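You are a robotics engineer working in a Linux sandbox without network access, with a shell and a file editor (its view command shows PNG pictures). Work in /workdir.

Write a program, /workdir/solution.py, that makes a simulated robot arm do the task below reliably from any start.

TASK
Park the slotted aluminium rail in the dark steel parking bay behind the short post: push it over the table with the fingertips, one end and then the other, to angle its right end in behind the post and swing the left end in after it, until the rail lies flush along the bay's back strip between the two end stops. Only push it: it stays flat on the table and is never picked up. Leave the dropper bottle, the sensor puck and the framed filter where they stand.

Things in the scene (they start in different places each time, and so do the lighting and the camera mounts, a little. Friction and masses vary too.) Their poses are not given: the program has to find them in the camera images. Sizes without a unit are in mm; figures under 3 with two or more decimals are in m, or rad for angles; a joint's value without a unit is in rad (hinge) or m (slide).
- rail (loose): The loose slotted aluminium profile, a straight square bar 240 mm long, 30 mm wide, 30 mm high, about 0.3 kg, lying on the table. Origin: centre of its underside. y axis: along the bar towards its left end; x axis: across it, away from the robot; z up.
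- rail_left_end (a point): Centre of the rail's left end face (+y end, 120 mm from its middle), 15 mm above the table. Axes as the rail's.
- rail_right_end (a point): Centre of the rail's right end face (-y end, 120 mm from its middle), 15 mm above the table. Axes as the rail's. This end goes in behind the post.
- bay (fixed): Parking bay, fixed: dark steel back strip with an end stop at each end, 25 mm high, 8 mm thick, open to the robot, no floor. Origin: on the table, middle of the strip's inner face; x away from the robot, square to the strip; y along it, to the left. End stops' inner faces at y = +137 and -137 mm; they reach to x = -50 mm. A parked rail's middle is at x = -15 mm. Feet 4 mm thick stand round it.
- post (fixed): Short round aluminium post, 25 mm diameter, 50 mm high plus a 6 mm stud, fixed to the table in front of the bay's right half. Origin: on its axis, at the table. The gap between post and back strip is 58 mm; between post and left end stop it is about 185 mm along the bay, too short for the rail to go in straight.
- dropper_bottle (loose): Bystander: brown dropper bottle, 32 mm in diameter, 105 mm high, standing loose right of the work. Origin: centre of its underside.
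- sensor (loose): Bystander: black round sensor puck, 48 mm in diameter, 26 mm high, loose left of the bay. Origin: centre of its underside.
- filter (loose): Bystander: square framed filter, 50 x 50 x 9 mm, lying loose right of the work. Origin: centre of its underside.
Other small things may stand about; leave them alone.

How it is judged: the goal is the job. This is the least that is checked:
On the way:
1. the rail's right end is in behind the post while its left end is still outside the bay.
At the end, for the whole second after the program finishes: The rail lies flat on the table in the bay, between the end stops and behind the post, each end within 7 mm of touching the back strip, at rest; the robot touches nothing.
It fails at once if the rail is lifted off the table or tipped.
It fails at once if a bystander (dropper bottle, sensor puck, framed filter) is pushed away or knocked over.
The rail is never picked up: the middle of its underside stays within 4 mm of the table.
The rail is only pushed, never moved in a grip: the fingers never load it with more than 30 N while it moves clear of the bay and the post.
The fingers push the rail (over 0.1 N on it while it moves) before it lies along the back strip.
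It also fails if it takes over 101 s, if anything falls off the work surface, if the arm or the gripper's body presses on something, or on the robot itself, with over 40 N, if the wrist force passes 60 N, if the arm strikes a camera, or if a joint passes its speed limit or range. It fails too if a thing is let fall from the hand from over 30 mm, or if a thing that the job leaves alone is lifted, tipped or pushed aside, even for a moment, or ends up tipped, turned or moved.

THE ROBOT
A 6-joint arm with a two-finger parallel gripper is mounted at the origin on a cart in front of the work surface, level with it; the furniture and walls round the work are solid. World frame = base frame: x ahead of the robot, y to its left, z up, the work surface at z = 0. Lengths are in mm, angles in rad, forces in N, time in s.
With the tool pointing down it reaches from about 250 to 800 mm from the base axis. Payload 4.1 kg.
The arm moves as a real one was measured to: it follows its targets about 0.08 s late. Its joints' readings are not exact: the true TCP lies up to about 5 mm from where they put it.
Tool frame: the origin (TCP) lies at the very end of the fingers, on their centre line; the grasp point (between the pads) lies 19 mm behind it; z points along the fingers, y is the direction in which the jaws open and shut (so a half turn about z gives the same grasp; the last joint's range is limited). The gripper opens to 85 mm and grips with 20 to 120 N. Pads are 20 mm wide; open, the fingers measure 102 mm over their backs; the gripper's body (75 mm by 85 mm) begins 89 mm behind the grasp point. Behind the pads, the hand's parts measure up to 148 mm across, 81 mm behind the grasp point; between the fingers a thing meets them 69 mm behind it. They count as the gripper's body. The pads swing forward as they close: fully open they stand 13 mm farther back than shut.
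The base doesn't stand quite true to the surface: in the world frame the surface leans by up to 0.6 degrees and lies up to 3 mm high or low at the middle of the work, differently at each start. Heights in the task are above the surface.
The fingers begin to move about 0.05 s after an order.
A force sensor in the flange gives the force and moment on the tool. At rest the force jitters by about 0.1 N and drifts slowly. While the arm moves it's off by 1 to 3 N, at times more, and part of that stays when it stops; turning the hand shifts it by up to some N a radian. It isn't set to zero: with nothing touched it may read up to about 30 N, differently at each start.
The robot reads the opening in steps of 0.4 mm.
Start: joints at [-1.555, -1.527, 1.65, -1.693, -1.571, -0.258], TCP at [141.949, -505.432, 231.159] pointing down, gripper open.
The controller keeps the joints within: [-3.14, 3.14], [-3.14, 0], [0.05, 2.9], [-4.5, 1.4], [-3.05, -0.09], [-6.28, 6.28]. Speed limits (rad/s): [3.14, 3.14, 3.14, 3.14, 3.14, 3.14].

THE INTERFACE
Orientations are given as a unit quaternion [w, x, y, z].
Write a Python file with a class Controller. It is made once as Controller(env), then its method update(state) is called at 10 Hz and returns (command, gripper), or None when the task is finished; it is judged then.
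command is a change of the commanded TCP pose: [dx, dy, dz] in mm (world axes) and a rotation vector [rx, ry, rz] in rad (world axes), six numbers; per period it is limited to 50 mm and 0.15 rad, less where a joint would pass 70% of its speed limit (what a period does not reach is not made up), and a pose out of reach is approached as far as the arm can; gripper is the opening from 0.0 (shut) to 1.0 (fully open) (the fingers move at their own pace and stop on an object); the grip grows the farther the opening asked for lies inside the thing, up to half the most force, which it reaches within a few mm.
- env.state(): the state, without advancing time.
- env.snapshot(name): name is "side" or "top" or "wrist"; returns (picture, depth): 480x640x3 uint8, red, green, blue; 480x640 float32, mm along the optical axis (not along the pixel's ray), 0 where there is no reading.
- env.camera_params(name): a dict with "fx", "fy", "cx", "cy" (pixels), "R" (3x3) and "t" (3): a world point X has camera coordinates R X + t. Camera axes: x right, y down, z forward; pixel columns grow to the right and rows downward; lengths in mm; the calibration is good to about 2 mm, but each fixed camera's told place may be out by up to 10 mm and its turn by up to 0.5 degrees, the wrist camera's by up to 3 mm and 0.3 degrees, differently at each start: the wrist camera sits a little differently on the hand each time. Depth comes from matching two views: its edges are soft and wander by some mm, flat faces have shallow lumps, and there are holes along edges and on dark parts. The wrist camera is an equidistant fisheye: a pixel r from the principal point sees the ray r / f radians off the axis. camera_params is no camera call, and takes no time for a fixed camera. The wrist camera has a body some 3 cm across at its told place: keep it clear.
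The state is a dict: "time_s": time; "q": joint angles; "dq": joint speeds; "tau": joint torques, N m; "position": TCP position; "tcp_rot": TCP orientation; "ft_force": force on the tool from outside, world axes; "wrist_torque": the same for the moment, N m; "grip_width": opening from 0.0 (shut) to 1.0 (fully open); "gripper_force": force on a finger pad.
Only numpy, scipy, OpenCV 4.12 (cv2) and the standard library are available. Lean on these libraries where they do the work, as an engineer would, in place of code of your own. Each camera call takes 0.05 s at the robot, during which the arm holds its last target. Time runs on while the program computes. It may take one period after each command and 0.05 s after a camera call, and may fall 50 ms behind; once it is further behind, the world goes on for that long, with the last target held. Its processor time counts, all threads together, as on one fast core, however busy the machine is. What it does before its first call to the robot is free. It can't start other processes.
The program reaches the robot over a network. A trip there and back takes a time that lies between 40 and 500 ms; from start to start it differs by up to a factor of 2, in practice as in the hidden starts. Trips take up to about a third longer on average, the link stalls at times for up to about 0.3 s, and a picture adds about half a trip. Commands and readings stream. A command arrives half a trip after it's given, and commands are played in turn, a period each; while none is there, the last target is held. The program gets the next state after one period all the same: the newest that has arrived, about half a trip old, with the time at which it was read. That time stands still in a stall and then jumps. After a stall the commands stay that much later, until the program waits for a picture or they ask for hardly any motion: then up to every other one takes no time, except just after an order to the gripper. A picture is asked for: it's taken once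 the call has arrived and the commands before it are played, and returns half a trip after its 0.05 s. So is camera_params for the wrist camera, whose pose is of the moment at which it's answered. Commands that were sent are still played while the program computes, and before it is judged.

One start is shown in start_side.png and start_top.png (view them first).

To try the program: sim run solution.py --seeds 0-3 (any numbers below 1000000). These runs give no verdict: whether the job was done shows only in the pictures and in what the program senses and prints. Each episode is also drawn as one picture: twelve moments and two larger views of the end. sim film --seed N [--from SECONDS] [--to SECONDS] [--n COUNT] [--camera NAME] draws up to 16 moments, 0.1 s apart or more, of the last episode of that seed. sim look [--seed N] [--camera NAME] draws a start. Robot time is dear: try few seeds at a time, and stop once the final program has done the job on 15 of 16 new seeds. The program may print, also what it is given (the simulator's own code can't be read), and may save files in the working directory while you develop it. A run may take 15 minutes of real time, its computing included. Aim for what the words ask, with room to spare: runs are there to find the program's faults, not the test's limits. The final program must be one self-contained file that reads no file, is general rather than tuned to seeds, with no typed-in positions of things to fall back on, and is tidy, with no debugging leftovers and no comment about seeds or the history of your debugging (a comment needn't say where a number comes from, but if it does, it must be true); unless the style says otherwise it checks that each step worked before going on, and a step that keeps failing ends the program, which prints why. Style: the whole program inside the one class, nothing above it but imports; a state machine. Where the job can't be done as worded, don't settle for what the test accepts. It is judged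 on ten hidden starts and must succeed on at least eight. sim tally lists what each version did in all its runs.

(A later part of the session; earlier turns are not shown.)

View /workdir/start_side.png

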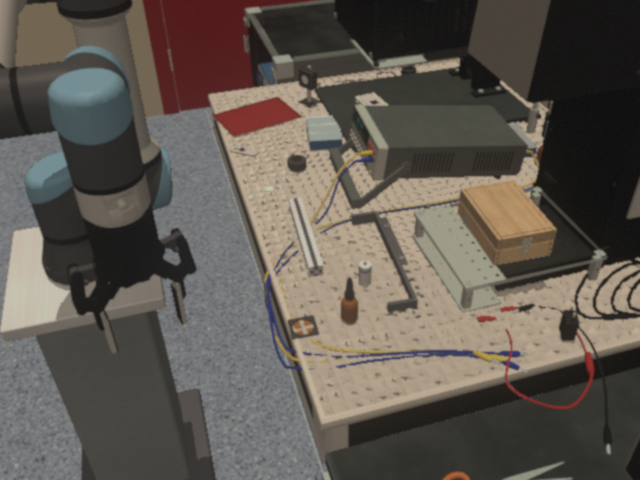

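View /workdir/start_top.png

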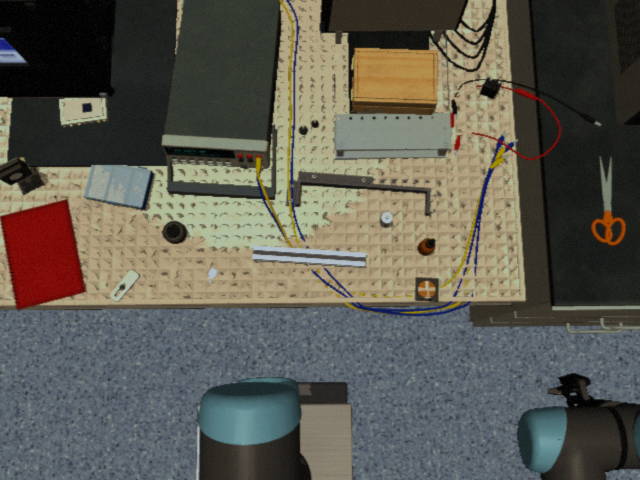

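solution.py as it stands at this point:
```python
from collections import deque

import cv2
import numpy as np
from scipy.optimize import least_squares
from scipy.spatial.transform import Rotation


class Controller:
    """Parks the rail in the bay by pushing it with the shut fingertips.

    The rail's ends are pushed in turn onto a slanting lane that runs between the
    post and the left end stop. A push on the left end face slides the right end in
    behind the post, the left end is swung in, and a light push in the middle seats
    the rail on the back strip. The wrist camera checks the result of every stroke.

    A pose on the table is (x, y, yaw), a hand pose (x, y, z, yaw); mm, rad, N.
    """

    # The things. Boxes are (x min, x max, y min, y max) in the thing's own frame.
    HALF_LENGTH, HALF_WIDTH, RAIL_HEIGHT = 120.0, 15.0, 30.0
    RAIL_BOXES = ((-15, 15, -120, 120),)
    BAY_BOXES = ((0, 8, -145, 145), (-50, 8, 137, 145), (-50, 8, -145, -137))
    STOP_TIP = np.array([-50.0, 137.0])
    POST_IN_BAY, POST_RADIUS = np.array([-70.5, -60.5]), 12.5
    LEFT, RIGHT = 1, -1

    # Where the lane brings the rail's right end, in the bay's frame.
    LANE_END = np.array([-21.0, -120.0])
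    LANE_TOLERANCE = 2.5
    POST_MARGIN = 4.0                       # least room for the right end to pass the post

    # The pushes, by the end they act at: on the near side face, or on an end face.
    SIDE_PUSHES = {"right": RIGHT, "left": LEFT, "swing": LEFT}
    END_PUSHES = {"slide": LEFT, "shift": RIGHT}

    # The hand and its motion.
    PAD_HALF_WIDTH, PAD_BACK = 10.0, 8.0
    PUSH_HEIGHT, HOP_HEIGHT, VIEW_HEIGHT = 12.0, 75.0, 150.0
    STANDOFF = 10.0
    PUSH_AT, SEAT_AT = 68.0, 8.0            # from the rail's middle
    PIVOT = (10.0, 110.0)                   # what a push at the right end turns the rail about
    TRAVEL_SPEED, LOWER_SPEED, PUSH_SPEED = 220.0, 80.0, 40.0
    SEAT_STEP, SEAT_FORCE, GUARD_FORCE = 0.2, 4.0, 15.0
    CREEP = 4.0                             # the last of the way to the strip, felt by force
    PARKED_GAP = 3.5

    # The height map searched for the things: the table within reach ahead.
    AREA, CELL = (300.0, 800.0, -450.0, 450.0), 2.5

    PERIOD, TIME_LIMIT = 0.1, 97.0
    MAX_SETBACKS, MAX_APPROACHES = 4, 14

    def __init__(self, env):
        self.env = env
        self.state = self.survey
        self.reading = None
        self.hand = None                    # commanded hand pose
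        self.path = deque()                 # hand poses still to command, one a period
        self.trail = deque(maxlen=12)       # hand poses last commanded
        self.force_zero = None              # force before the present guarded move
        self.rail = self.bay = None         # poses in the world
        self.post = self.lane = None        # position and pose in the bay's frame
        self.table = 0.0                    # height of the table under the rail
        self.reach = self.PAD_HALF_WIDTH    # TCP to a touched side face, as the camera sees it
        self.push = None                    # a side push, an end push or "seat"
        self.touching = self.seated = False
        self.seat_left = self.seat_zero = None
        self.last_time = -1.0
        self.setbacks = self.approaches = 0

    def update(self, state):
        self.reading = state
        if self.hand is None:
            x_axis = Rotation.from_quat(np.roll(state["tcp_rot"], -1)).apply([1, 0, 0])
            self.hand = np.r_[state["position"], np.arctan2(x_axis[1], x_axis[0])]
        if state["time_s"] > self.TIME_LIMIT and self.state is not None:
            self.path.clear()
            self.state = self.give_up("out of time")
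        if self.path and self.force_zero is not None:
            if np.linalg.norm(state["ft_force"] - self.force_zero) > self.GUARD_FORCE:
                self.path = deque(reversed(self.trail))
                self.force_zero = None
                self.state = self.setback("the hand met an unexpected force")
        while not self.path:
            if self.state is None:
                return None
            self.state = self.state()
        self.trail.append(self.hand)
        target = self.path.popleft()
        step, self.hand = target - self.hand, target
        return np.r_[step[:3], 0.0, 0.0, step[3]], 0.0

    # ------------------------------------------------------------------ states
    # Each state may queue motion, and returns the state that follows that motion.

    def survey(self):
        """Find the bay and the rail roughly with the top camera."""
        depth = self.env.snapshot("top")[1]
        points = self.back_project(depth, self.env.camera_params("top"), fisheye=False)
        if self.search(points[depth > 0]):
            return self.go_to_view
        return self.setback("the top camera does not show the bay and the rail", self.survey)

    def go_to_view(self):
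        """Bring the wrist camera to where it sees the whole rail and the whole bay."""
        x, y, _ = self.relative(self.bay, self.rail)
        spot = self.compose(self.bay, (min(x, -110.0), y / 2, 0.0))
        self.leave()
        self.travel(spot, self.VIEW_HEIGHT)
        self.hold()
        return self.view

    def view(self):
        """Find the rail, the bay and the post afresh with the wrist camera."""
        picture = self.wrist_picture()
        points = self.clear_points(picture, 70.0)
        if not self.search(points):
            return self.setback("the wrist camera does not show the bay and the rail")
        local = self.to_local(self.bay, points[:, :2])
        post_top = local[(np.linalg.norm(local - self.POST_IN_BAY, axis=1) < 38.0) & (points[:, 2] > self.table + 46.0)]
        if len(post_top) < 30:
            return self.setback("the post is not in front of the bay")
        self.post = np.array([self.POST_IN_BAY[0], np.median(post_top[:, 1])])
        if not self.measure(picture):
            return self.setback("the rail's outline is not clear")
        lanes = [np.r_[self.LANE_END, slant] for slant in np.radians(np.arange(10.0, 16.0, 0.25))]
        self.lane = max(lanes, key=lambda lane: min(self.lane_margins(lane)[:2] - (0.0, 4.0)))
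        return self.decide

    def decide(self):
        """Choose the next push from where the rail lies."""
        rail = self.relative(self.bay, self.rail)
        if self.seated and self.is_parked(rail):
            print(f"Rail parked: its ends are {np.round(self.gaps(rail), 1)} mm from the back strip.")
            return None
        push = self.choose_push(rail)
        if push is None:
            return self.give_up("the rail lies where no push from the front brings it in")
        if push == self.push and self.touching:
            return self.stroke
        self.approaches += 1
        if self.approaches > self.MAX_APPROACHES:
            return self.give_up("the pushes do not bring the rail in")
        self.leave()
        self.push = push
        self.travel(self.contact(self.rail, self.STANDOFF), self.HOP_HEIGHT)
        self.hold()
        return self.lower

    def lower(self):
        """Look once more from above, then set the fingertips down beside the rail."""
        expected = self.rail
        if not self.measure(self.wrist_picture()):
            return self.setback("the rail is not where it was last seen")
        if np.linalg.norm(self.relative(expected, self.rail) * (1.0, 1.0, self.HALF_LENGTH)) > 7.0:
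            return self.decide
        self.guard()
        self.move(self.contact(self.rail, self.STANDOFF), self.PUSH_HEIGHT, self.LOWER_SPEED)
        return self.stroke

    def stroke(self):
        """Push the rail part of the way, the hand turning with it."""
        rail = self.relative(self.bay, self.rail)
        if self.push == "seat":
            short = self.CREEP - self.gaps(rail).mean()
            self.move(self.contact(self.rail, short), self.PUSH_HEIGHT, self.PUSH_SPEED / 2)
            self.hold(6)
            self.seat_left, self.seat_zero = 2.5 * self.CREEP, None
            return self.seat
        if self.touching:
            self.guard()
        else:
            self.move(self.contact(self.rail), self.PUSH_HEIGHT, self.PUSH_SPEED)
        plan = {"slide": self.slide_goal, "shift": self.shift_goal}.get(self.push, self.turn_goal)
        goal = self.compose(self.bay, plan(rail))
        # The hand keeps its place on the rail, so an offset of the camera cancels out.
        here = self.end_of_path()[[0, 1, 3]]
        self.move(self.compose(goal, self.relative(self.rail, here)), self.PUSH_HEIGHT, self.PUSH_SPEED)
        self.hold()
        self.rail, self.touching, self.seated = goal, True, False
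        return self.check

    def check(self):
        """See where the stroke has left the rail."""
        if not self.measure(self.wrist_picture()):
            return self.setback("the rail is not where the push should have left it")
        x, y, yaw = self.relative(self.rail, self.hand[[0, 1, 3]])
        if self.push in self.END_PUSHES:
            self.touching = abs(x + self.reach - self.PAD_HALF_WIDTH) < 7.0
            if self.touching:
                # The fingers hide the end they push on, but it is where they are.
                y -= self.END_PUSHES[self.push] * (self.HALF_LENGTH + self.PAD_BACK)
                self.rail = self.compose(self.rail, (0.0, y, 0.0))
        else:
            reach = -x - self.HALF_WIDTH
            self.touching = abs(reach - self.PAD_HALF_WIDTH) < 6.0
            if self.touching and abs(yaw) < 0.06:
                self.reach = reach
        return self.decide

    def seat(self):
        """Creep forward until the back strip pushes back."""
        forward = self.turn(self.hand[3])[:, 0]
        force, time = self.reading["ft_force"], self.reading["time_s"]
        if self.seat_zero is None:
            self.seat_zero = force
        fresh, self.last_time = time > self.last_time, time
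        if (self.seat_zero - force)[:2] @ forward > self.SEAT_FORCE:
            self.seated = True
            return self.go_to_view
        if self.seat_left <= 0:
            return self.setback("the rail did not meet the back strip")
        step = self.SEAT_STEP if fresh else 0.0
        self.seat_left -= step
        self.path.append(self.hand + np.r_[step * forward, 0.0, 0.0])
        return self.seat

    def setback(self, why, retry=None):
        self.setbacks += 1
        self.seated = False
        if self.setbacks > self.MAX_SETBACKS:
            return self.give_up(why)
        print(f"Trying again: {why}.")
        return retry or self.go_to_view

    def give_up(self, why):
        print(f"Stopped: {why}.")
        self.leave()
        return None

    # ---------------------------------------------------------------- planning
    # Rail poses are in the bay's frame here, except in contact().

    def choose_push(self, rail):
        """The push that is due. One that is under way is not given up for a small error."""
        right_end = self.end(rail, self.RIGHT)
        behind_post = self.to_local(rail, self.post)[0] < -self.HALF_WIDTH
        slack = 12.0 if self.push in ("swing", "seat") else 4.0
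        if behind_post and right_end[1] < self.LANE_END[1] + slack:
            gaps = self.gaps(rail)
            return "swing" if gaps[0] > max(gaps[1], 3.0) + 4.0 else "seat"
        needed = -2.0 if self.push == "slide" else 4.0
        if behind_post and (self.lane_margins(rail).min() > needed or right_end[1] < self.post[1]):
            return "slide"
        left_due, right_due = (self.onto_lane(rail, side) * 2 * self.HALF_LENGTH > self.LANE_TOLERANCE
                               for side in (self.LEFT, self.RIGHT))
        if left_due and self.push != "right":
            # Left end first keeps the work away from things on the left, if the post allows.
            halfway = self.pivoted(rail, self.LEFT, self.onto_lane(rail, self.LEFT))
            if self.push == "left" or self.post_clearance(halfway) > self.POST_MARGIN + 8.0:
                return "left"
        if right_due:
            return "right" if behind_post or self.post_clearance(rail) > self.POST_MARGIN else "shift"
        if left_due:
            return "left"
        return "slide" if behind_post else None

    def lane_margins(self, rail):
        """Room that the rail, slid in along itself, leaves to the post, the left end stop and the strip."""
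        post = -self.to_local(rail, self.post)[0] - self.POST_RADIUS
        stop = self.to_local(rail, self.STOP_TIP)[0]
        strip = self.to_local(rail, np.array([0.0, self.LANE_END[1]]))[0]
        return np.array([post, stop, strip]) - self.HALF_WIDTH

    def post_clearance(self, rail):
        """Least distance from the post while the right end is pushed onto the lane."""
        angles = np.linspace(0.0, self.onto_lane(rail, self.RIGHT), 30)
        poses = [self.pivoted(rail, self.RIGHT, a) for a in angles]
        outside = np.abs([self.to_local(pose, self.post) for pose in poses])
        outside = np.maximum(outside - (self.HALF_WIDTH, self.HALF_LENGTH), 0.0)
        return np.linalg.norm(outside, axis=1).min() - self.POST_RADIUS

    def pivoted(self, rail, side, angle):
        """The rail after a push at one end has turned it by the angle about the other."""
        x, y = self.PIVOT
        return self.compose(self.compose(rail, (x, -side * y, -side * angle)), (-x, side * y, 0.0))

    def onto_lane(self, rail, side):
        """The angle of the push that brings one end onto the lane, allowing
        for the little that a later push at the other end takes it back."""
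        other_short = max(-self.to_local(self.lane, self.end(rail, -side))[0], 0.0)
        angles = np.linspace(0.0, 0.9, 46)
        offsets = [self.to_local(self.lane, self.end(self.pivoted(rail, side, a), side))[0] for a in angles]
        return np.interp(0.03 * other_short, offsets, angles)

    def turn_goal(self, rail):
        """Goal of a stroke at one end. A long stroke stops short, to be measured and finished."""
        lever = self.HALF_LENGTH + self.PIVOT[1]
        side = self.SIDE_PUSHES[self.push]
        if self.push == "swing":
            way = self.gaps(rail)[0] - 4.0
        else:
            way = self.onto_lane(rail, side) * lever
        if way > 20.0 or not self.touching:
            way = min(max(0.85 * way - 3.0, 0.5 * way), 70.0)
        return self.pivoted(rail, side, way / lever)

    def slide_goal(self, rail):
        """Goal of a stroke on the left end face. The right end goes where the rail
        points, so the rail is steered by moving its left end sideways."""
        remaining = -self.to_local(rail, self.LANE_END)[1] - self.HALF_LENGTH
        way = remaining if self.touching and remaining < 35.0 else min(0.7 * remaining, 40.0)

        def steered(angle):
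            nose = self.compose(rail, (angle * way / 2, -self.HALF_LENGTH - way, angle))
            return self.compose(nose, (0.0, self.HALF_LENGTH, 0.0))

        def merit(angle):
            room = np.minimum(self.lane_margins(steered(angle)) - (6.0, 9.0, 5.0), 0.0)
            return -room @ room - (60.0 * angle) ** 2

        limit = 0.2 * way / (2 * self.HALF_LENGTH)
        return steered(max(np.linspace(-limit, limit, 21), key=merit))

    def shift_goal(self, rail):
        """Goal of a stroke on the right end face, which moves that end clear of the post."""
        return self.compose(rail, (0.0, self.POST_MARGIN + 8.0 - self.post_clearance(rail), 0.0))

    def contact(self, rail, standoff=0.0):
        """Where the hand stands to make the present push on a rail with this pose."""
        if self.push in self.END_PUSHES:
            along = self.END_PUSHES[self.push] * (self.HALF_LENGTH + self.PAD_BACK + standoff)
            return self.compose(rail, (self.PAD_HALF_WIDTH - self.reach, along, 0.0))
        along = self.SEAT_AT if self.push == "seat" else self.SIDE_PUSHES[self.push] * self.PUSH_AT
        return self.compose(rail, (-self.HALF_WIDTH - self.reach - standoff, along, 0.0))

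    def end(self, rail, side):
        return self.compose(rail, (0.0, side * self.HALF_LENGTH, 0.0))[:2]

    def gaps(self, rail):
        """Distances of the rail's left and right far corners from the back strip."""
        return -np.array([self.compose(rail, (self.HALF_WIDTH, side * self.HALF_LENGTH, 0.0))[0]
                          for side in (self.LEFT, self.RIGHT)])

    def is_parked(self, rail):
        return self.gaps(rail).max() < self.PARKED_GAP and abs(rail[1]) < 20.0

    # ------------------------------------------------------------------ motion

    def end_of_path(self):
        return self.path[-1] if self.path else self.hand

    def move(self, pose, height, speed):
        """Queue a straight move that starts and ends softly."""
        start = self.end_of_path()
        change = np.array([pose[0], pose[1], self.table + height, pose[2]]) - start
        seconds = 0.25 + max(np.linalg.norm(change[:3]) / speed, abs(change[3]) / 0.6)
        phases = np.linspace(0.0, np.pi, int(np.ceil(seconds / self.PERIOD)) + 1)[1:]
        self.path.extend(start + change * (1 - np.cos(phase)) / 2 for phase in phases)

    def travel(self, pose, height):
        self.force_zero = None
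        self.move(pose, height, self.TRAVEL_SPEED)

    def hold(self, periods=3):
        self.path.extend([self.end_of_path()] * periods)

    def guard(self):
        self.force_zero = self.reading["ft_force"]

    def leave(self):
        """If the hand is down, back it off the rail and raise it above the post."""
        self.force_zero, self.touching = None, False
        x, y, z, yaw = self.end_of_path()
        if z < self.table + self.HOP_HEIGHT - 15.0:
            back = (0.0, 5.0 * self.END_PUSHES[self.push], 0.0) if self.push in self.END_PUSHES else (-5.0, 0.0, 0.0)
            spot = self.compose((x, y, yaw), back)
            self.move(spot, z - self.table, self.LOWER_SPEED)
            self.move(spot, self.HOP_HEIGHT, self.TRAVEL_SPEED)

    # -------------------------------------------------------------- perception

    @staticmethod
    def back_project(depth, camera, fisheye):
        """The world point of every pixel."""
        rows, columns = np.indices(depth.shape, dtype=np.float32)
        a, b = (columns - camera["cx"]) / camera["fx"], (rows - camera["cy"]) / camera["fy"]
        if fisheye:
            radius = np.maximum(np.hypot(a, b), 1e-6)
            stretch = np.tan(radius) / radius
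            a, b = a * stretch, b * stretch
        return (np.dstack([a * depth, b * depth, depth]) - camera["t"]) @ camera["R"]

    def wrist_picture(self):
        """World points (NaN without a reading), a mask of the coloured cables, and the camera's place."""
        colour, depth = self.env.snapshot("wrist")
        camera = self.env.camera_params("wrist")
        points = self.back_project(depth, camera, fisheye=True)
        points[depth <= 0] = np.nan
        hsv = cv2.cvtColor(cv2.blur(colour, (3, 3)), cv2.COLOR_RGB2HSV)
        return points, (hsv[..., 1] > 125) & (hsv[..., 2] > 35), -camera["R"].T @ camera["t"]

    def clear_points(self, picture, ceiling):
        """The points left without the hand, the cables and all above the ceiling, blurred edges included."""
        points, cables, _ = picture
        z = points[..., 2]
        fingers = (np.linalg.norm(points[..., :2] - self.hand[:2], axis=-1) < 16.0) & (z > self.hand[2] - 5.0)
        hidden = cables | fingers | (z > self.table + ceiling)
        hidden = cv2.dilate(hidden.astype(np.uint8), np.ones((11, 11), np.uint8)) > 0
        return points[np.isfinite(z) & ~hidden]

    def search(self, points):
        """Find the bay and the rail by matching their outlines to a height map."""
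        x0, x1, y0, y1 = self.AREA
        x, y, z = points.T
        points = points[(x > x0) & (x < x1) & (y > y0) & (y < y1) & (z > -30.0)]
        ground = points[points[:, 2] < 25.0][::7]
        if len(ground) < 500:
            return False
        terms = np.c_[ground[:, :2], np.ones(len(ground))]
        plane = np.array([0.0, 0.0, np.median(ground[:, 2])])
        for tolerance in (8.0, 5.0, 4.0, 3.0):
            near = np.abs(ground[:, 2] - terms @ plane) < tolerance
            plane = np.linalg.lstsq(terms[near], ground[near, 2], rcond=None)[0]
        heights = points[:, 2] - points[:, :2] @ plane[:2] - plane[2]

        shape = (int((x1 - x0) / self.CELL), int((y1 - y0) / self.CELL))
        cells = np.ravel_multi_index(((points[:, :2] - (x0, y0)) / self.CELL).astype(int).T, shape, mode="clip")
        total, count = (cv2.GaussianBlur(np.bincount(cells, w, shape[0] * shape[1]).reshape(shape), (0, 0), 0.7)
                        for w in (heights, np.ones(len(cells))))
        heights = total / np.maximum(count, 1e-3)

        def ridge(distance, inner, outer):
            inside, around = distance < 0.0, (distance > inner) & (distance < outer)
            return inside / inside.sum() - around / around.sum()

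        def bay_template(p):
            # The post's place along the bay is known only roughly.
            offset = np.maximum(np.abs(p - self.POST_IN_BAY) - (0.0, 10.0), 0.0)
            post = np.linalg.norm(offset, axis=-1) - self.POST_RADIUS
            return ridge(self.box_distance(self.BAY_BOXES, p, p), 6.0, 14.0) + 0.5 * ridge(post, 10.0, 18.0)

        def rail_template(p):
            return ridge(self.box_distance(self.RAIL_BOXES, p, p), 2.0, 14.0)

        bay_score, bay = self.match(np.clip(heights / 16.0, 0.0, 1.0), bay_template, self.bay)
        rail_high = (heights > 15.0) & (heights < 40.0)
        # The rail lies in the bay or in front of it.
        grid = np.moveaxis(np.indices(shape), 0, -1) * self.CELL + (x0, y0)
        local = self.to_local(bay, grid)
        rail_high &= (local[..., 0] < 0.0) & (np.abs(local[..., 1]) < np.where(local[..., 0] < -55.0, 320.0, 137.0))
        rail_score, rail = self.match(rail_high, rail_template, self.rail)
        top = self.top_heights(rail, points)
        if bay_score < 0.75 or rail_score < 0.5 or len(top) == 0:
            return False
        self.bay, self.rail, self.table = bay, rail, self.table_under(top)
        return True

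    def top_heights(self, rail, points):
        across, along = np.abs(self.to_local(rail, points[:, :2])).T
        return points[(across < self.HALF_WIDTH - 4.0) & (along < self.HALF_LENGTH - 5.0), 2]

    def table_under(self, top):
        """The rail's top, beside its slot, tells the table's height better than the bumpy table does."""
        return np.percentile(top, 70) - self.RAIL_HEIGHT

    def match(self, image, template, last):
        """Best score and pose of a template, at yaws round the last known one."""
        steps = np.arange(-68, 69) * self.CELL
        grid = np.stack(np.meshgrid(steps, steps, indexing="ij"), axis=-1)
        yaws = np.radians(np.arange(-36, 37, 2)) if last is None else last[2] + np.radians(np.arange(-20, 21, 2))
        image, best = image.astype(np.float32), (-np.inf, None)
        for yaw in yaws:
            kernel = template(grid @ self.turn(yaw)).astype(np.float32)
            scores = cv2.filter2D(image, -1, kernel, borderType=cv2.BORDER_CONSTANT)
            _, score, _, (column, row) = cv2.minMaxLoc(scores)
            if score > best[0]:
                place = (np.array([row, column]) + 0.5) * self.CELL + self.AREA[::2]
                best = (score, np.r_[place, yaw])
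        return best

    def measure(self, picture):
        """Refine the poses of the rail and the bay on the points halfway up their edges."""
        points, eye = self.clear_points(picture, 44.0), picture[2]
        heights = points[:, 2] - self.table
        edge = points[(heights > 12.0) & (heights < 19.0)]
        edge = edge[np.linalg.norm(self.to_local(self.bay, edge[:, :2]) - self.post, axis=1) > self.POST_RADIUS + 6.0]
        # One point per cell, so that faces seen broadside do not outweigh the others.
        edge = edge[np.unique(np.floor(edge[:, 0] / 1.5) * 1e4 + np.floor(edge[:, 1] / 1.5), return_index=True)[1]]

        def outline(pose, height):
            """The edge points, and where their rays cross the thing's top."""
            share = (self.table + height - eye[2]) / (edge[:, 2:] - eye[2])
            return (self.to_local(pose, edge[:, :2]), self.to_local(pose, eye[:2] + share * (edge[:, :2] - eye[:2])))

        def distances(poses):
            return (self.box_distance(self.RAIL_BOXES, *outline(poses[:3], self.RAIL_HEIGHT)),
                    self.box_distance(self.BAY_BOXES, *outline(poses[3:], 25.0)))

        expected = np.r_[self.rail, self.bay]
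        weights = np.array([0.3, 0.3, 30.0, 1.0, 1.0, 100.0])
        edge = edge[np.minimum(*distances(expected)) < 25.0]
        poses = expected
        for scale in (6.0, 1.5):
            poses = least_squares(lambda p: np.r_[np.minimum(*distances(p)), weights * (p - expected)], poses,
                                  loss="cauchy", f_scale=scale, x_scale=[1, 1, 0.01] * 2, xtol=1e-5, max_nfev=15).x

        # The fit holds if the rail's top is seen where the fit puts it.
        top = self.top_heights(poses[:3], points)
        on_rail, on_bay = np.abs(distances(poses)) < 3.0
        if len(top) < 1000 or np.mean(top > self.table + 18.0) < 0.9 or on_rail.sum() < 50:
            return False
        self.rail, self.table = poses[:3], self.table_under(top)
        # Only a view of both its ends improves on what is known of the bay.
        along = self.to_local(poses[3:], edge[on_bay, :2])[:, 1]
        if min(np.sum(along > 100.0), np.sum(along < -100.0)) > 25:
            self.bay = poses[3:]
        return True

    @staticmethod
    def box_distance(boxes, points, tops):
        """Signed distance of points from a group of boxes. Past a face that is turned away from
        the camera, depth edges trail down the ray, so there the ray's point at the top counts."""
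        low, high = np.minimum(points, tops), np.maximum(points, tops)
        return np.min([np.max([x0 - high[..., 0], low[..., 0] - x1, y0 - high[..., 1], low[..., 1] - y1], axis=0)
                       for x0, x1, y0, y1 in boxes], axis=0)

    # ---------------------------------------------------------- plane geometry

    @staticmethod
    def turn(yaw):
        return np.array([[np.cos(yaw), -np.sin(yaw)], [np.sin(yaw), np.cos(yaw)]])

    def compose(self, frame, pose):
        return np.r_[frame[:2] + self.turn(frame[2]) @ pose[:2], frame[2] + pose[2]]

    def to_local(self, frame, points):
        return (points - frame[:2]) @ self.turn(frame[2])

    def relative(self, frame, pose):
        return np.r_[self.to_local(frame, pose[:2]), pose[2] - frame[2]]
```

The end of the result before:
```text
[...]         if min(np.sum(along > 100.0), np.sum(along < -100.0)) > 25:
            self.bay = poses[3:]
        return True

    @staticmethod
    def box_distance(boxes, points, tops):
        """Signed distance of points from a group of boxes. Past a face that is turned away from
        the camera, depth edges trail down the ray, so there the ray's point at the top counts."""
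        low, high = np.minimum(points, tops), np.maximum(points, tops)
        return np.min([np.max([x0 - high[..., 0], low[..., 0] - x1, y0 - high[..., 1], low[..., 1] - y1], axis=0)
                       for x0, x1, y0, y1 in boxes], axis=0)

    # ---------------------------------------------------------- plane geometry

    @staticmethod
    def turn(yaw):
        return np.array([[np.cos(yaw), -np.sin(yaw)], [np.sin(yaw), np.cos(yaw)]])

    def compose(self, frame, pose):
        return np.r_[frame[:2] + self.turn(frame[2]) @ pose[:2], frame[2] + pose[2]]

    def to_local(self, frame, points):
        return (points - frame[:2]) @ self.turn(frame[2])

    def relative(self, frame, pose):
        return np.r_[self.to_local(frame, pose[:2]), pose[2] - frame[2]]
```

```bash
cd /workdir; sed -i 's/print(f"Rail parked: its ends are {np.round(self.gaps(rail), 1)} mm from the back strip.")/print(f"Rail parked: its ends measure {np.round(self.gaps(rail), 1)} mm from the back strip.")/; s/^        post_top = local\[(np.linalg.norm(local - self.POST_IN_BAY, axis=1) < 38.0) & (points\[:, 2\] > self.table + 46.0)\]/        near_post = np.linalg.norm(local - self.POST_IN_BAY, axis=1) < 38.0\n        post_top = local[near_post \& (points[:, 2] > self.table + 46.0)]/' solution.py; sed -n 112,124p solution.py; sim run solution.py --seeds 21,101,102,103; sim film --seed 21 --from 8 --to 36 --n 16 --camera wrist
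```

```text
        return self.view

    def view(self):
        """Find the rail, the bay and the post afresh with the wrist camera."""
        picture = self.wrist_picture()
        points = self.clear_points(picture, 70.0)
        if not self.search(points):
            return self.setback("the wrist camera does not show the bay and the rail")
        local = self.to_local(self.bay, points[:, :2])
        near_post = np.linalg.norm(local - self.POST_IN_BAY, axis=1) < 38.0
        post_top = local[near_post & (points[:, 2] > self.table + 46.0)]
        if len(post_top) < 30:
            return self.setback("the post is not in front of the bay")
seed 21: ran (51.88 s, 1.93 s of it while the program computed)
  peaks (forces smoothed over 0.04 s; joint_speed as a share of its limit): {'wrist_N': 9.46, 'joint_speed': 0.22}
  printed:
    Rail parked: its ends measure [-0.  0.] mm from the back strip.
seed 101: ran (49.48 s, 3.34 s of it while the program computed)
  peaks (forces smoothed over 0.04 s; joint_speed as a share of its limit): {'wrist_N': 10.18, 'joint_speed': 0.18}
  printed:
    Rail parked: its ends measure [-0.6 -0.5] mm from the back strip.
seed 102: ran (47.69 s, 2.17 s of it while the program computed)
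  peaks (forces smoothed over 0.04 s; joint_speed as a share of its limit): {'wrist_N': 11.26, 'joint_speed': 0.21}
  printed:
    Rail parked: its ends measure [ 0.1 -0.3] mm from the back strip.
seed 103: ran (55.52 s, 2.95 s of it while the program computed)
  peaks (forces smoothed over 0.04 s; joint_speed as a share of its limit): {'wrist_N': 12.47, 'joint_speed': 0.18}
  printed:
    Rail parked: its ends measure [-0.  -0.8] mm from the back strip.
seed 21 drawn, picture: /workdir/pics/film_24_21.png
seed 101 drawn, picture: /workdir/pics/film_24_101.png
seed 102 drawn, picture: /workdir/pics/film_24_102.png
seed 103 drawn, picture: /workdir/pics/film_24_103.png
4 run
picture: /workdir/pics/part_1_21.png
```

View /workdir/pics/part_1_21.png

View /workdir/pics/film_24_21.png

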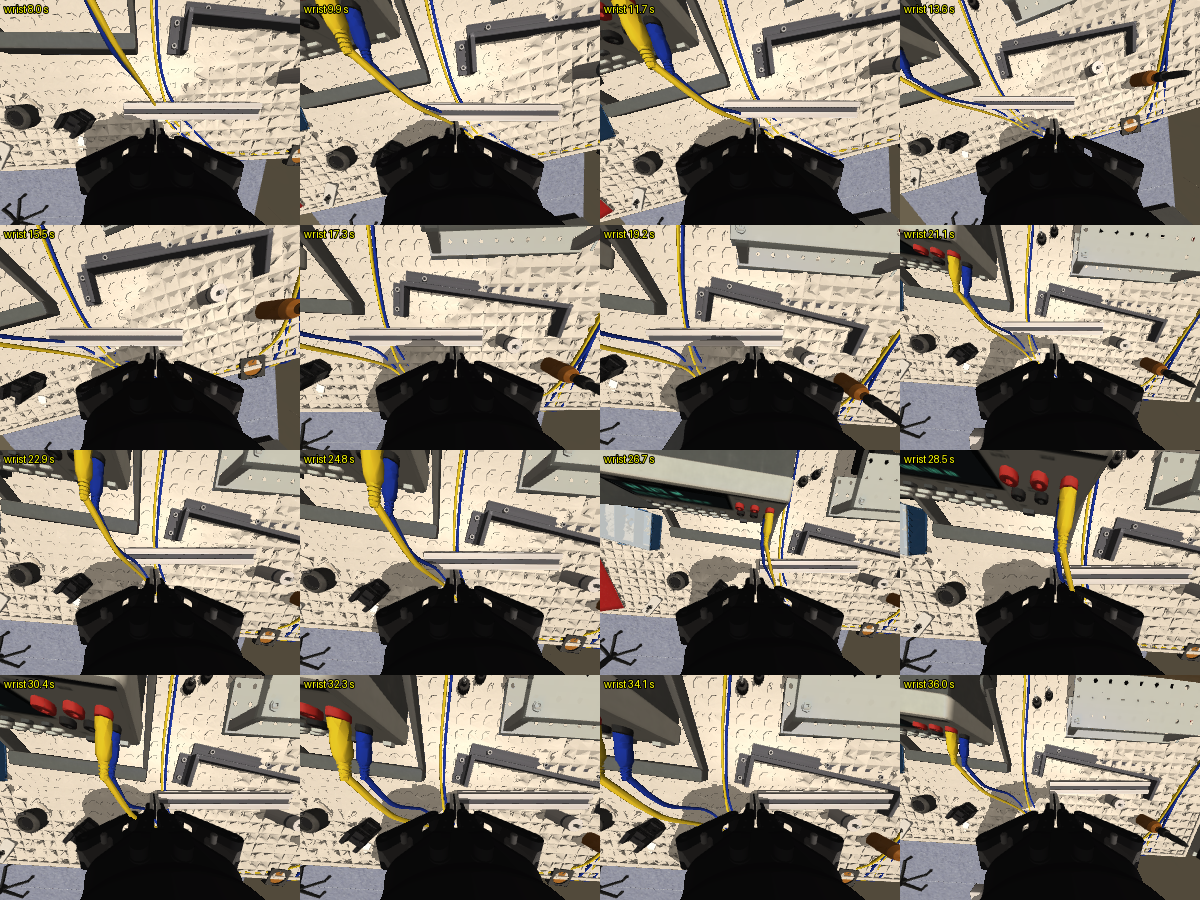

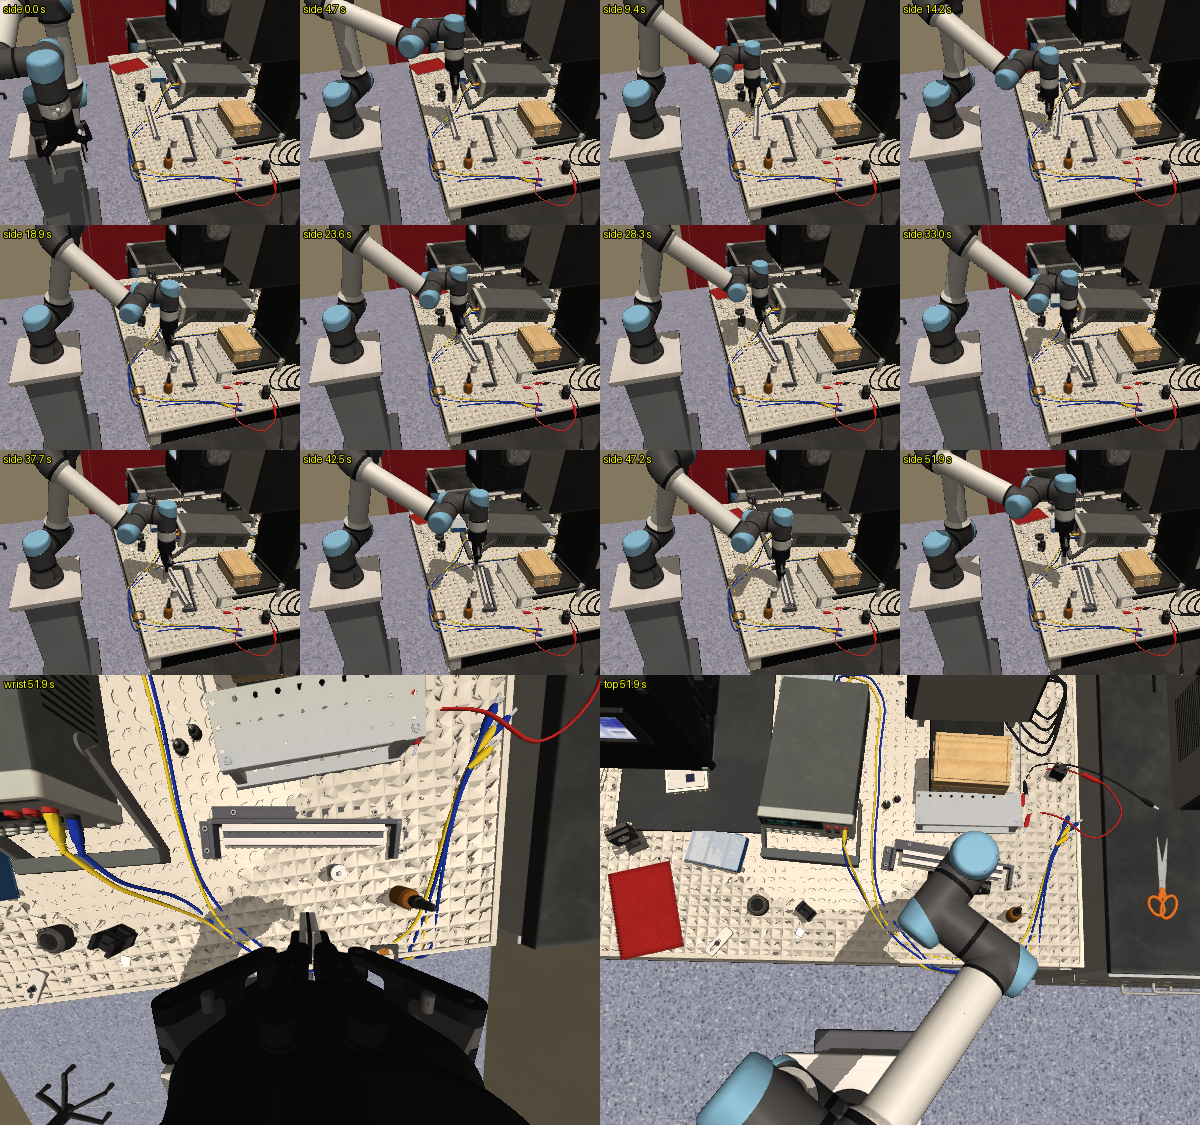

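```bash
cd /workdir; sim run solution.py --seeds 104-109 | grep -v drawn; sim run solution.py --seeds 110-115 | grep -v drawn; sim film --seed 104 --n 2 --camera side;  python3 -c "
import cv2,glob;print(cv2.imread(glob.glob('pics/part_*_104.png')[0]).shape, cv2.imread('pics/film_24_21.png').shape)"
```

```text
seed 104: ran (53.71 s, 3.08 s of it while the program computed)
  peaks (forces smoothed over 0.04 s; joint_speed as a share of its limit): {'wrist_N': 10.11, 'joint_speed': 0.21}
  printed:
    Rail parked: its ends measure [ 0.1 -0.3] mm from the back strip.
seed 105: ran (54.41 s, 3.02 s of it while the program computed)
  peaks (forces smoothed over 0.04 s; joint_speed as a share of its limit): {'wrist_N': 11.37, 'joint_speed': 0.22}
  printed:
    Rail parked: its ends measure [ 0.  -0.4] mm from the back strip.
seed 106: ran (49.73 s, 3.14 s of it while the program computed)
  peaks (forces smoothed over 0.04 s; joint_speed as a share of its limit): {'wrist_N': 9.45, 'joint_speed': 0.17}
  printed:
    Rail parked: its ends measure [ 0.7 -0.5] mm from the back strip.
seed 107: ran (54.88 s, 3.19 s of it while the program computed)
  peaks (forces smoothed over 0.04 s; joint_speed as a share of its limit): {'wrist_N': 9.59, 'joint_speed': 0.17}
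  printed:
    Rail parked: its ends measure [ 0.2 -0.4] mm from the back strip.
seed 108: ran (50.51 s, 2.83 s of it while the program computed)
  peaks (forces smoothed over 0.04 s; joint_speed as a share of its limit): {'wrist_N': 10.98, 'joint_speed': 0.21}
  printed:
    Rail parked: its ends measure [-0.5 -0.3] mm from the back strip.
seed 109: ran (56.39 s, 2.77 s of it while the program computed)
  peaks (forces smoothed over 0.04 s; joint_speed as a share of its limit): {'wrist_N': 10.11, 'joint_speed': 0.22}
  printed:
    Rail parked: its ends measure [-0.6  0.4] mm from the back strip.
6 run
seed 110: ran (49.48 s, 2.81 s of it while the program computed)
  peaks (forces smoothed over 0.04 s; joint_speed as a share of its limit): {'wrist_N': 9.77, 'joint_speed': 0.18}
  printed:
    Rail parked: its ends measure [-0.8  0. ] mm from the back strip.
seed 111: ran (52.47 s, 3.57 s of it while the program computed)
  peaks (forces smoothed over 0.04 s; joint_speed as a share of its limit): {'wrist_N': 9.39, 'joint_speed': 0.18}
  printed:
    Rail parked: its ends measure [ 0. -0.] mm from the back strip.
seed 112: ran (55.29 s, 3.55 s of it while the program computed)
  peaks (forces smoothed over 0.04 s; joint_speed as a share of its limit): {'wrist_N': 9.81, 'joint_speed': 0.23}
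  printed:
    Rail parked: its ends measure [-0.9  0.5] mm from the back strip.
seed 113: ran (53.63 s, 3.0 s of it while the program computed)
  peaks (forces smoothed over 0.04 s; joint_speed as a share of its limit): {'wrist_N': 10.76, 'joint_speed': 0.17}
  printed:
    Rail parked: its ends measure [-0.1  0.4] mm from the back strip.
seed 114: ran (53.33 s, 2.51 s of it while the program computed)
  peaks (forces smoothed over 0.04 s; joint_speed as a share of its limit): {'wrist_N': 9.07, 'joint_speed': 0.17}
  printed:
    Rail parked: its ends measure [-0.4  0.4] mm from the back strip.
seed 115: ran (50.48 s, 2.89 s of it while the program computed)
  peaks (forces smoothed over 0.04 s; joint_speed as a share of its limit): {'wrist_N': 8.46, 'joint_speed': 0.17}
  printed:
    Rail parked: its ends measure [-1.   0.2] mm from the back strip.
6 run
picture: /workdir/pics/part_2_104.png
(450, 1200, 3) (1125, 1200, 3)
```

```bash
cd /workdir; cat > cmp.py <<'E'
import cv2,glob,numpy as np,subprocess,re,os
A=[];B=[]
for s in [21]+list(range(101,116)):
    f=cv2.imread(max(glob.glob('pics/film_*_%d.png'%s),key=os.path.getmtime));a=f[770:960,20:520].copy();cv2.putText(a,str(s),(5,20),0,.7,(0,0,255),2);A.append(cv2.resize(a,None,fx=.9,fy=.9))
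    o=subprocess.run('sim film --seed %d --n 2 --camera side'%s,shell=True,capture_output=True,text=True).stdout
    p=cv2.imread(re.search(r'/\S+png',o).group());i,j=p[:,:600],p[:,600:]
    d=np.clip(cv2.absdiff(i,j).astype(int)*3,0,255).astype('uint8')
    b=cv2.addWeighted(i,.35,np.dstack([0*d[...,0],0*d[...,0],d.max(-1)]),1,0)[100:370,190:450];b=cv2.resize(b,None,fx=1.3,fy=1.3);cv2.putText(b,str(s),(5,20),0,.7,(0,255,255),2);B.append(b)
g=lambda I:np.vstack([np.hstack(I[k:k+4]) for k in range(0,16,4)])
cv2.imwrite('a.png',g(A));cv2.imwrite('b.png',g(B))
E
python3 cmp.py; sim tally
```

View /workdir/a.png

View /workdir/b.png

```text
version 1, grab.py: 6 runs, on seeds 0-5; peak wrist force 0 N, highest fall 0 mm, largest shift of a thing to be left alone 0 mm
version 2, ex1.py: 2 runs, on seeds 0-1; peak wrist force 3 N, highest fall 0 mm, largest shift of a thing to be left alone 0 mm
version 3, dev.py: 2 runs, on seeds 0-1; peak wrist force 14 N, highest fall 0 mm, largest shift of a thing to be left alone 0 mm
version 4, dev.py: 4 runs, on seeds 2-5; peak wrist force 12 N, highest fall 0 mm, largest shift of a thing to be left alone 0 mm
version 5, dev2.py: 1 runs, on seeds 3; peak wrist force 10 N, highest fall 0 mm, largest shift of a thing to be left alone 0 mm
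version 6, dev.py: 3 runs, on seeds 14,22,25; peak wrist force 13 N, highest fall 0 mm, largest shift of a thing to be left alone 0 mm
version 7, dev.py: 2 runs, on seeds 22,25; peak wrist force 12 N, highest fall 0 mm, largest shift of a thing to be left alone 0 mm
version 8, solution.py as it stands: 16 runs, on seeds 21,101-115; peak wrist force 12 N, highest fall 0 mm, largest shift of a thing to be left alone 0 mm
```

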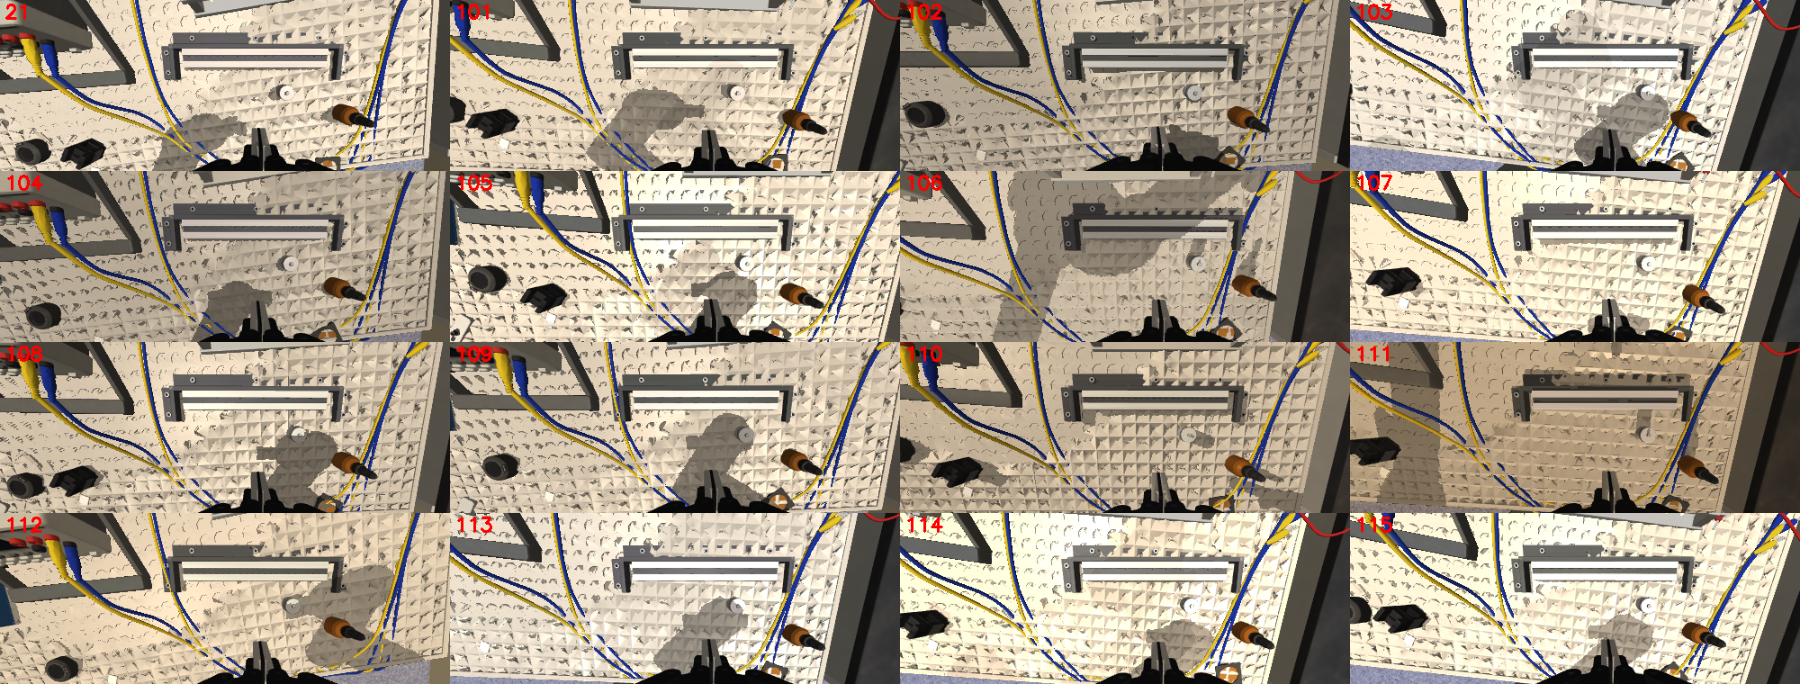

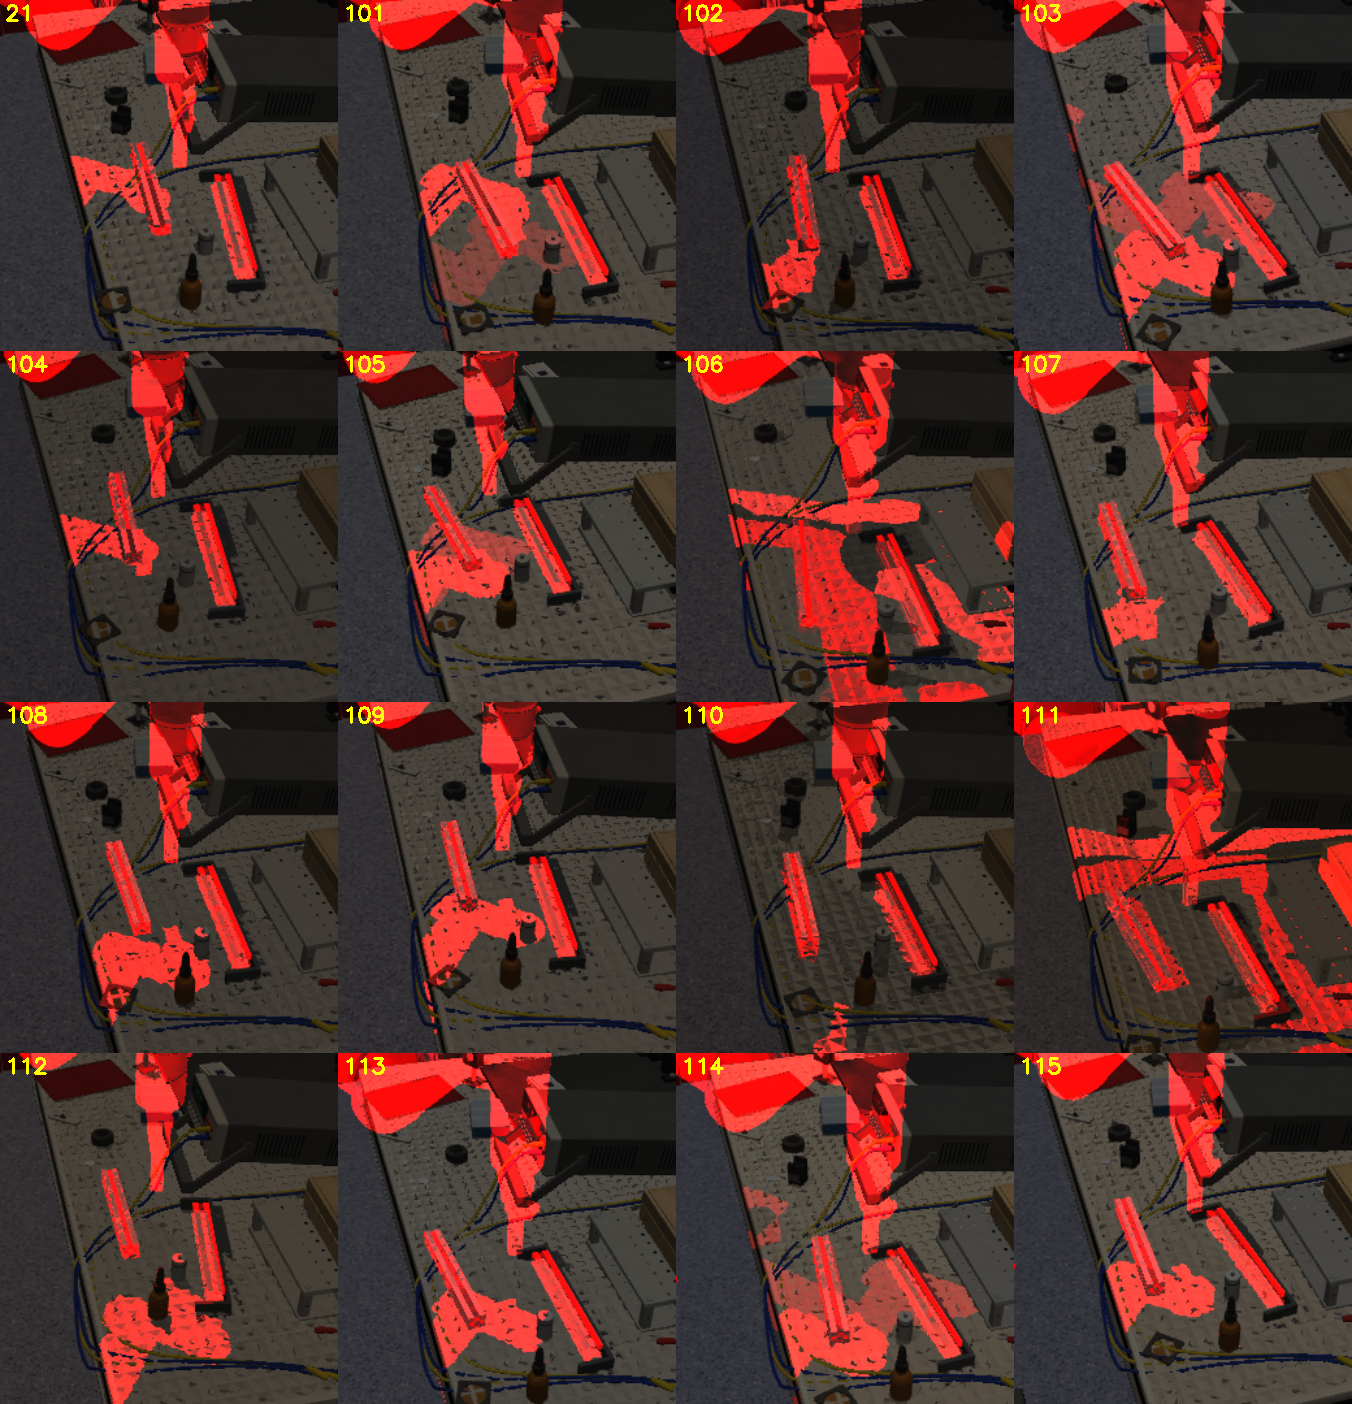

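```bash
cd /workdir; cat > sat.py <<'E'
import cv2,numpy as np,subprocess,re
R=[]
for s in [111,106,110]+list(range(200,260)):
    o=subprocess.run('sim look --seed %d --camera wrist'%s,shell=True,capture_output=True,text=True).stdout
    i=cv2.imread(re.search(r'/\S+png',o).group());S=cv2.cvtColor(cv2.blur(i,(3,3)),cv2.COLOR_BGR2HSV)[150:250,60:125,1]
    R.append((int(np.median(S)),int(np.percentile(S,80)),s))
print(R[:3],sorted(R)[-10:])
E
python3 sat.py
```

```text
[(37, 63, 111), (42, 51, 106), (35, 51, 110)] [(35, 52, 235), (37, 52, 224), (37, 63, 111), (38, 43, 226), (39, 56, 220), (41, 59, 241), (42, 51, 106), (42, 62, 215), (45, 53, 229), (53, 57, 203)]
```

```bash
cd /workdir; sh mkdev.sh; cat >> dev.py <<'E'
    def decide(s): return None
E
sim run dev.py --seeds 111,203 | grep -v drawn; python3 - <<'E'
import cv2,numpy as np,pickle,glob,os
O=[]
for f in sorted(glob.glob('d/r*.pkl'),key=os.path.getmtime)[-2:]:
    im=pickle.load(open(f,'rb'))[1][0][0];h=cv2.cvtColor(cv2.blur(im,(3,3)),cv2.COLOR_RGB2HSV)
    print(np.percentile(h[80:240,220:420,1],[50,90,99]));m=(h[...,1]>125)&(h[...,2]>35);o=im[...,::-1].copy();o[m]=(255,0,255);O.append(o)
cv2.imwrite('a.png',np.hstack(O))
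E
```

View /workdir/a.png

```text
seed 111: ran (6.23 s, 1.5 s of it while the program computed)
  peaks (forces smoothed over 0.04 s; joint_speed as a share of its limit): {'wrist_N': 0.65, 'joint_speed': 0.15}
  printed:
    3.9 None True rail [-169.7   86.2    5.9] dev [ 0.4 -1.2  0.1] dbay [-1.2  2.9  0.2] hand [ -7.  -54.3  -6.1] tab 2.9 gap [167.2 142.4] 
      view [1.11, 0.91, 1.18, 0.95] [ 599.9 -283.4    4.2] [-70.5 -62.9] 12.500920767409385
    /workdir/d/r27540570.pkl end 3.925
seed 203: ran (6.11 s, 1.4 s of it while the program computed)
  peaks (forces smoothed over 0.04 s; joint_speed as a share of its limit): {'wrist_N': 0.69, 'joint_speed': 0.2}
  printed:
    3.5 None True rail [-154.6  127.7   -7.9] dev [ 1.3 -2.4 -0.7] dbay [-0.8 -0.3 -0.8] hand [  2.8 -47.2   6.7] tab -1.0 gap [123.2 156.2] 
      view [1.18, 0.91, 1.29, 0.95] [ 613.  -259.    -4.8] [-70.5 -49.2] 12.00088393671301
    /workdir/d/r27540803.pkl end 3.55
2 run
[51. 65. 69.]
[39. 56. 58.]
```

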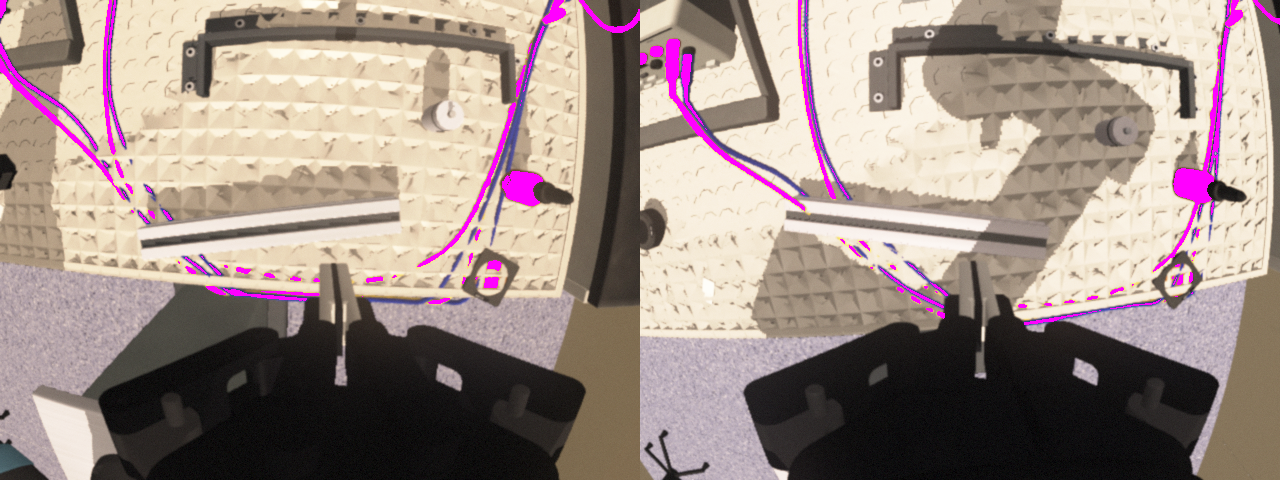

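```bash
cd /workdir; mkdir -p scratch; mv base.py cmp.py dev.py dev2.py ex1.py grab.py mkdev.sh ov.py sat.py t?.py v1.py a.png b.png w.png d scratch/; rm -rf __pycache__; ls; sim tally | grep solution
```

```text
pics
scratch
solution.py
start_side.png
start_top.png
version 8, solution.py as it stands: 16 runs, on seeds 21,101-115; peak wrist force 12 N, highest fall 0 mm, largest shift of a thing to be left alone 0 mm
```

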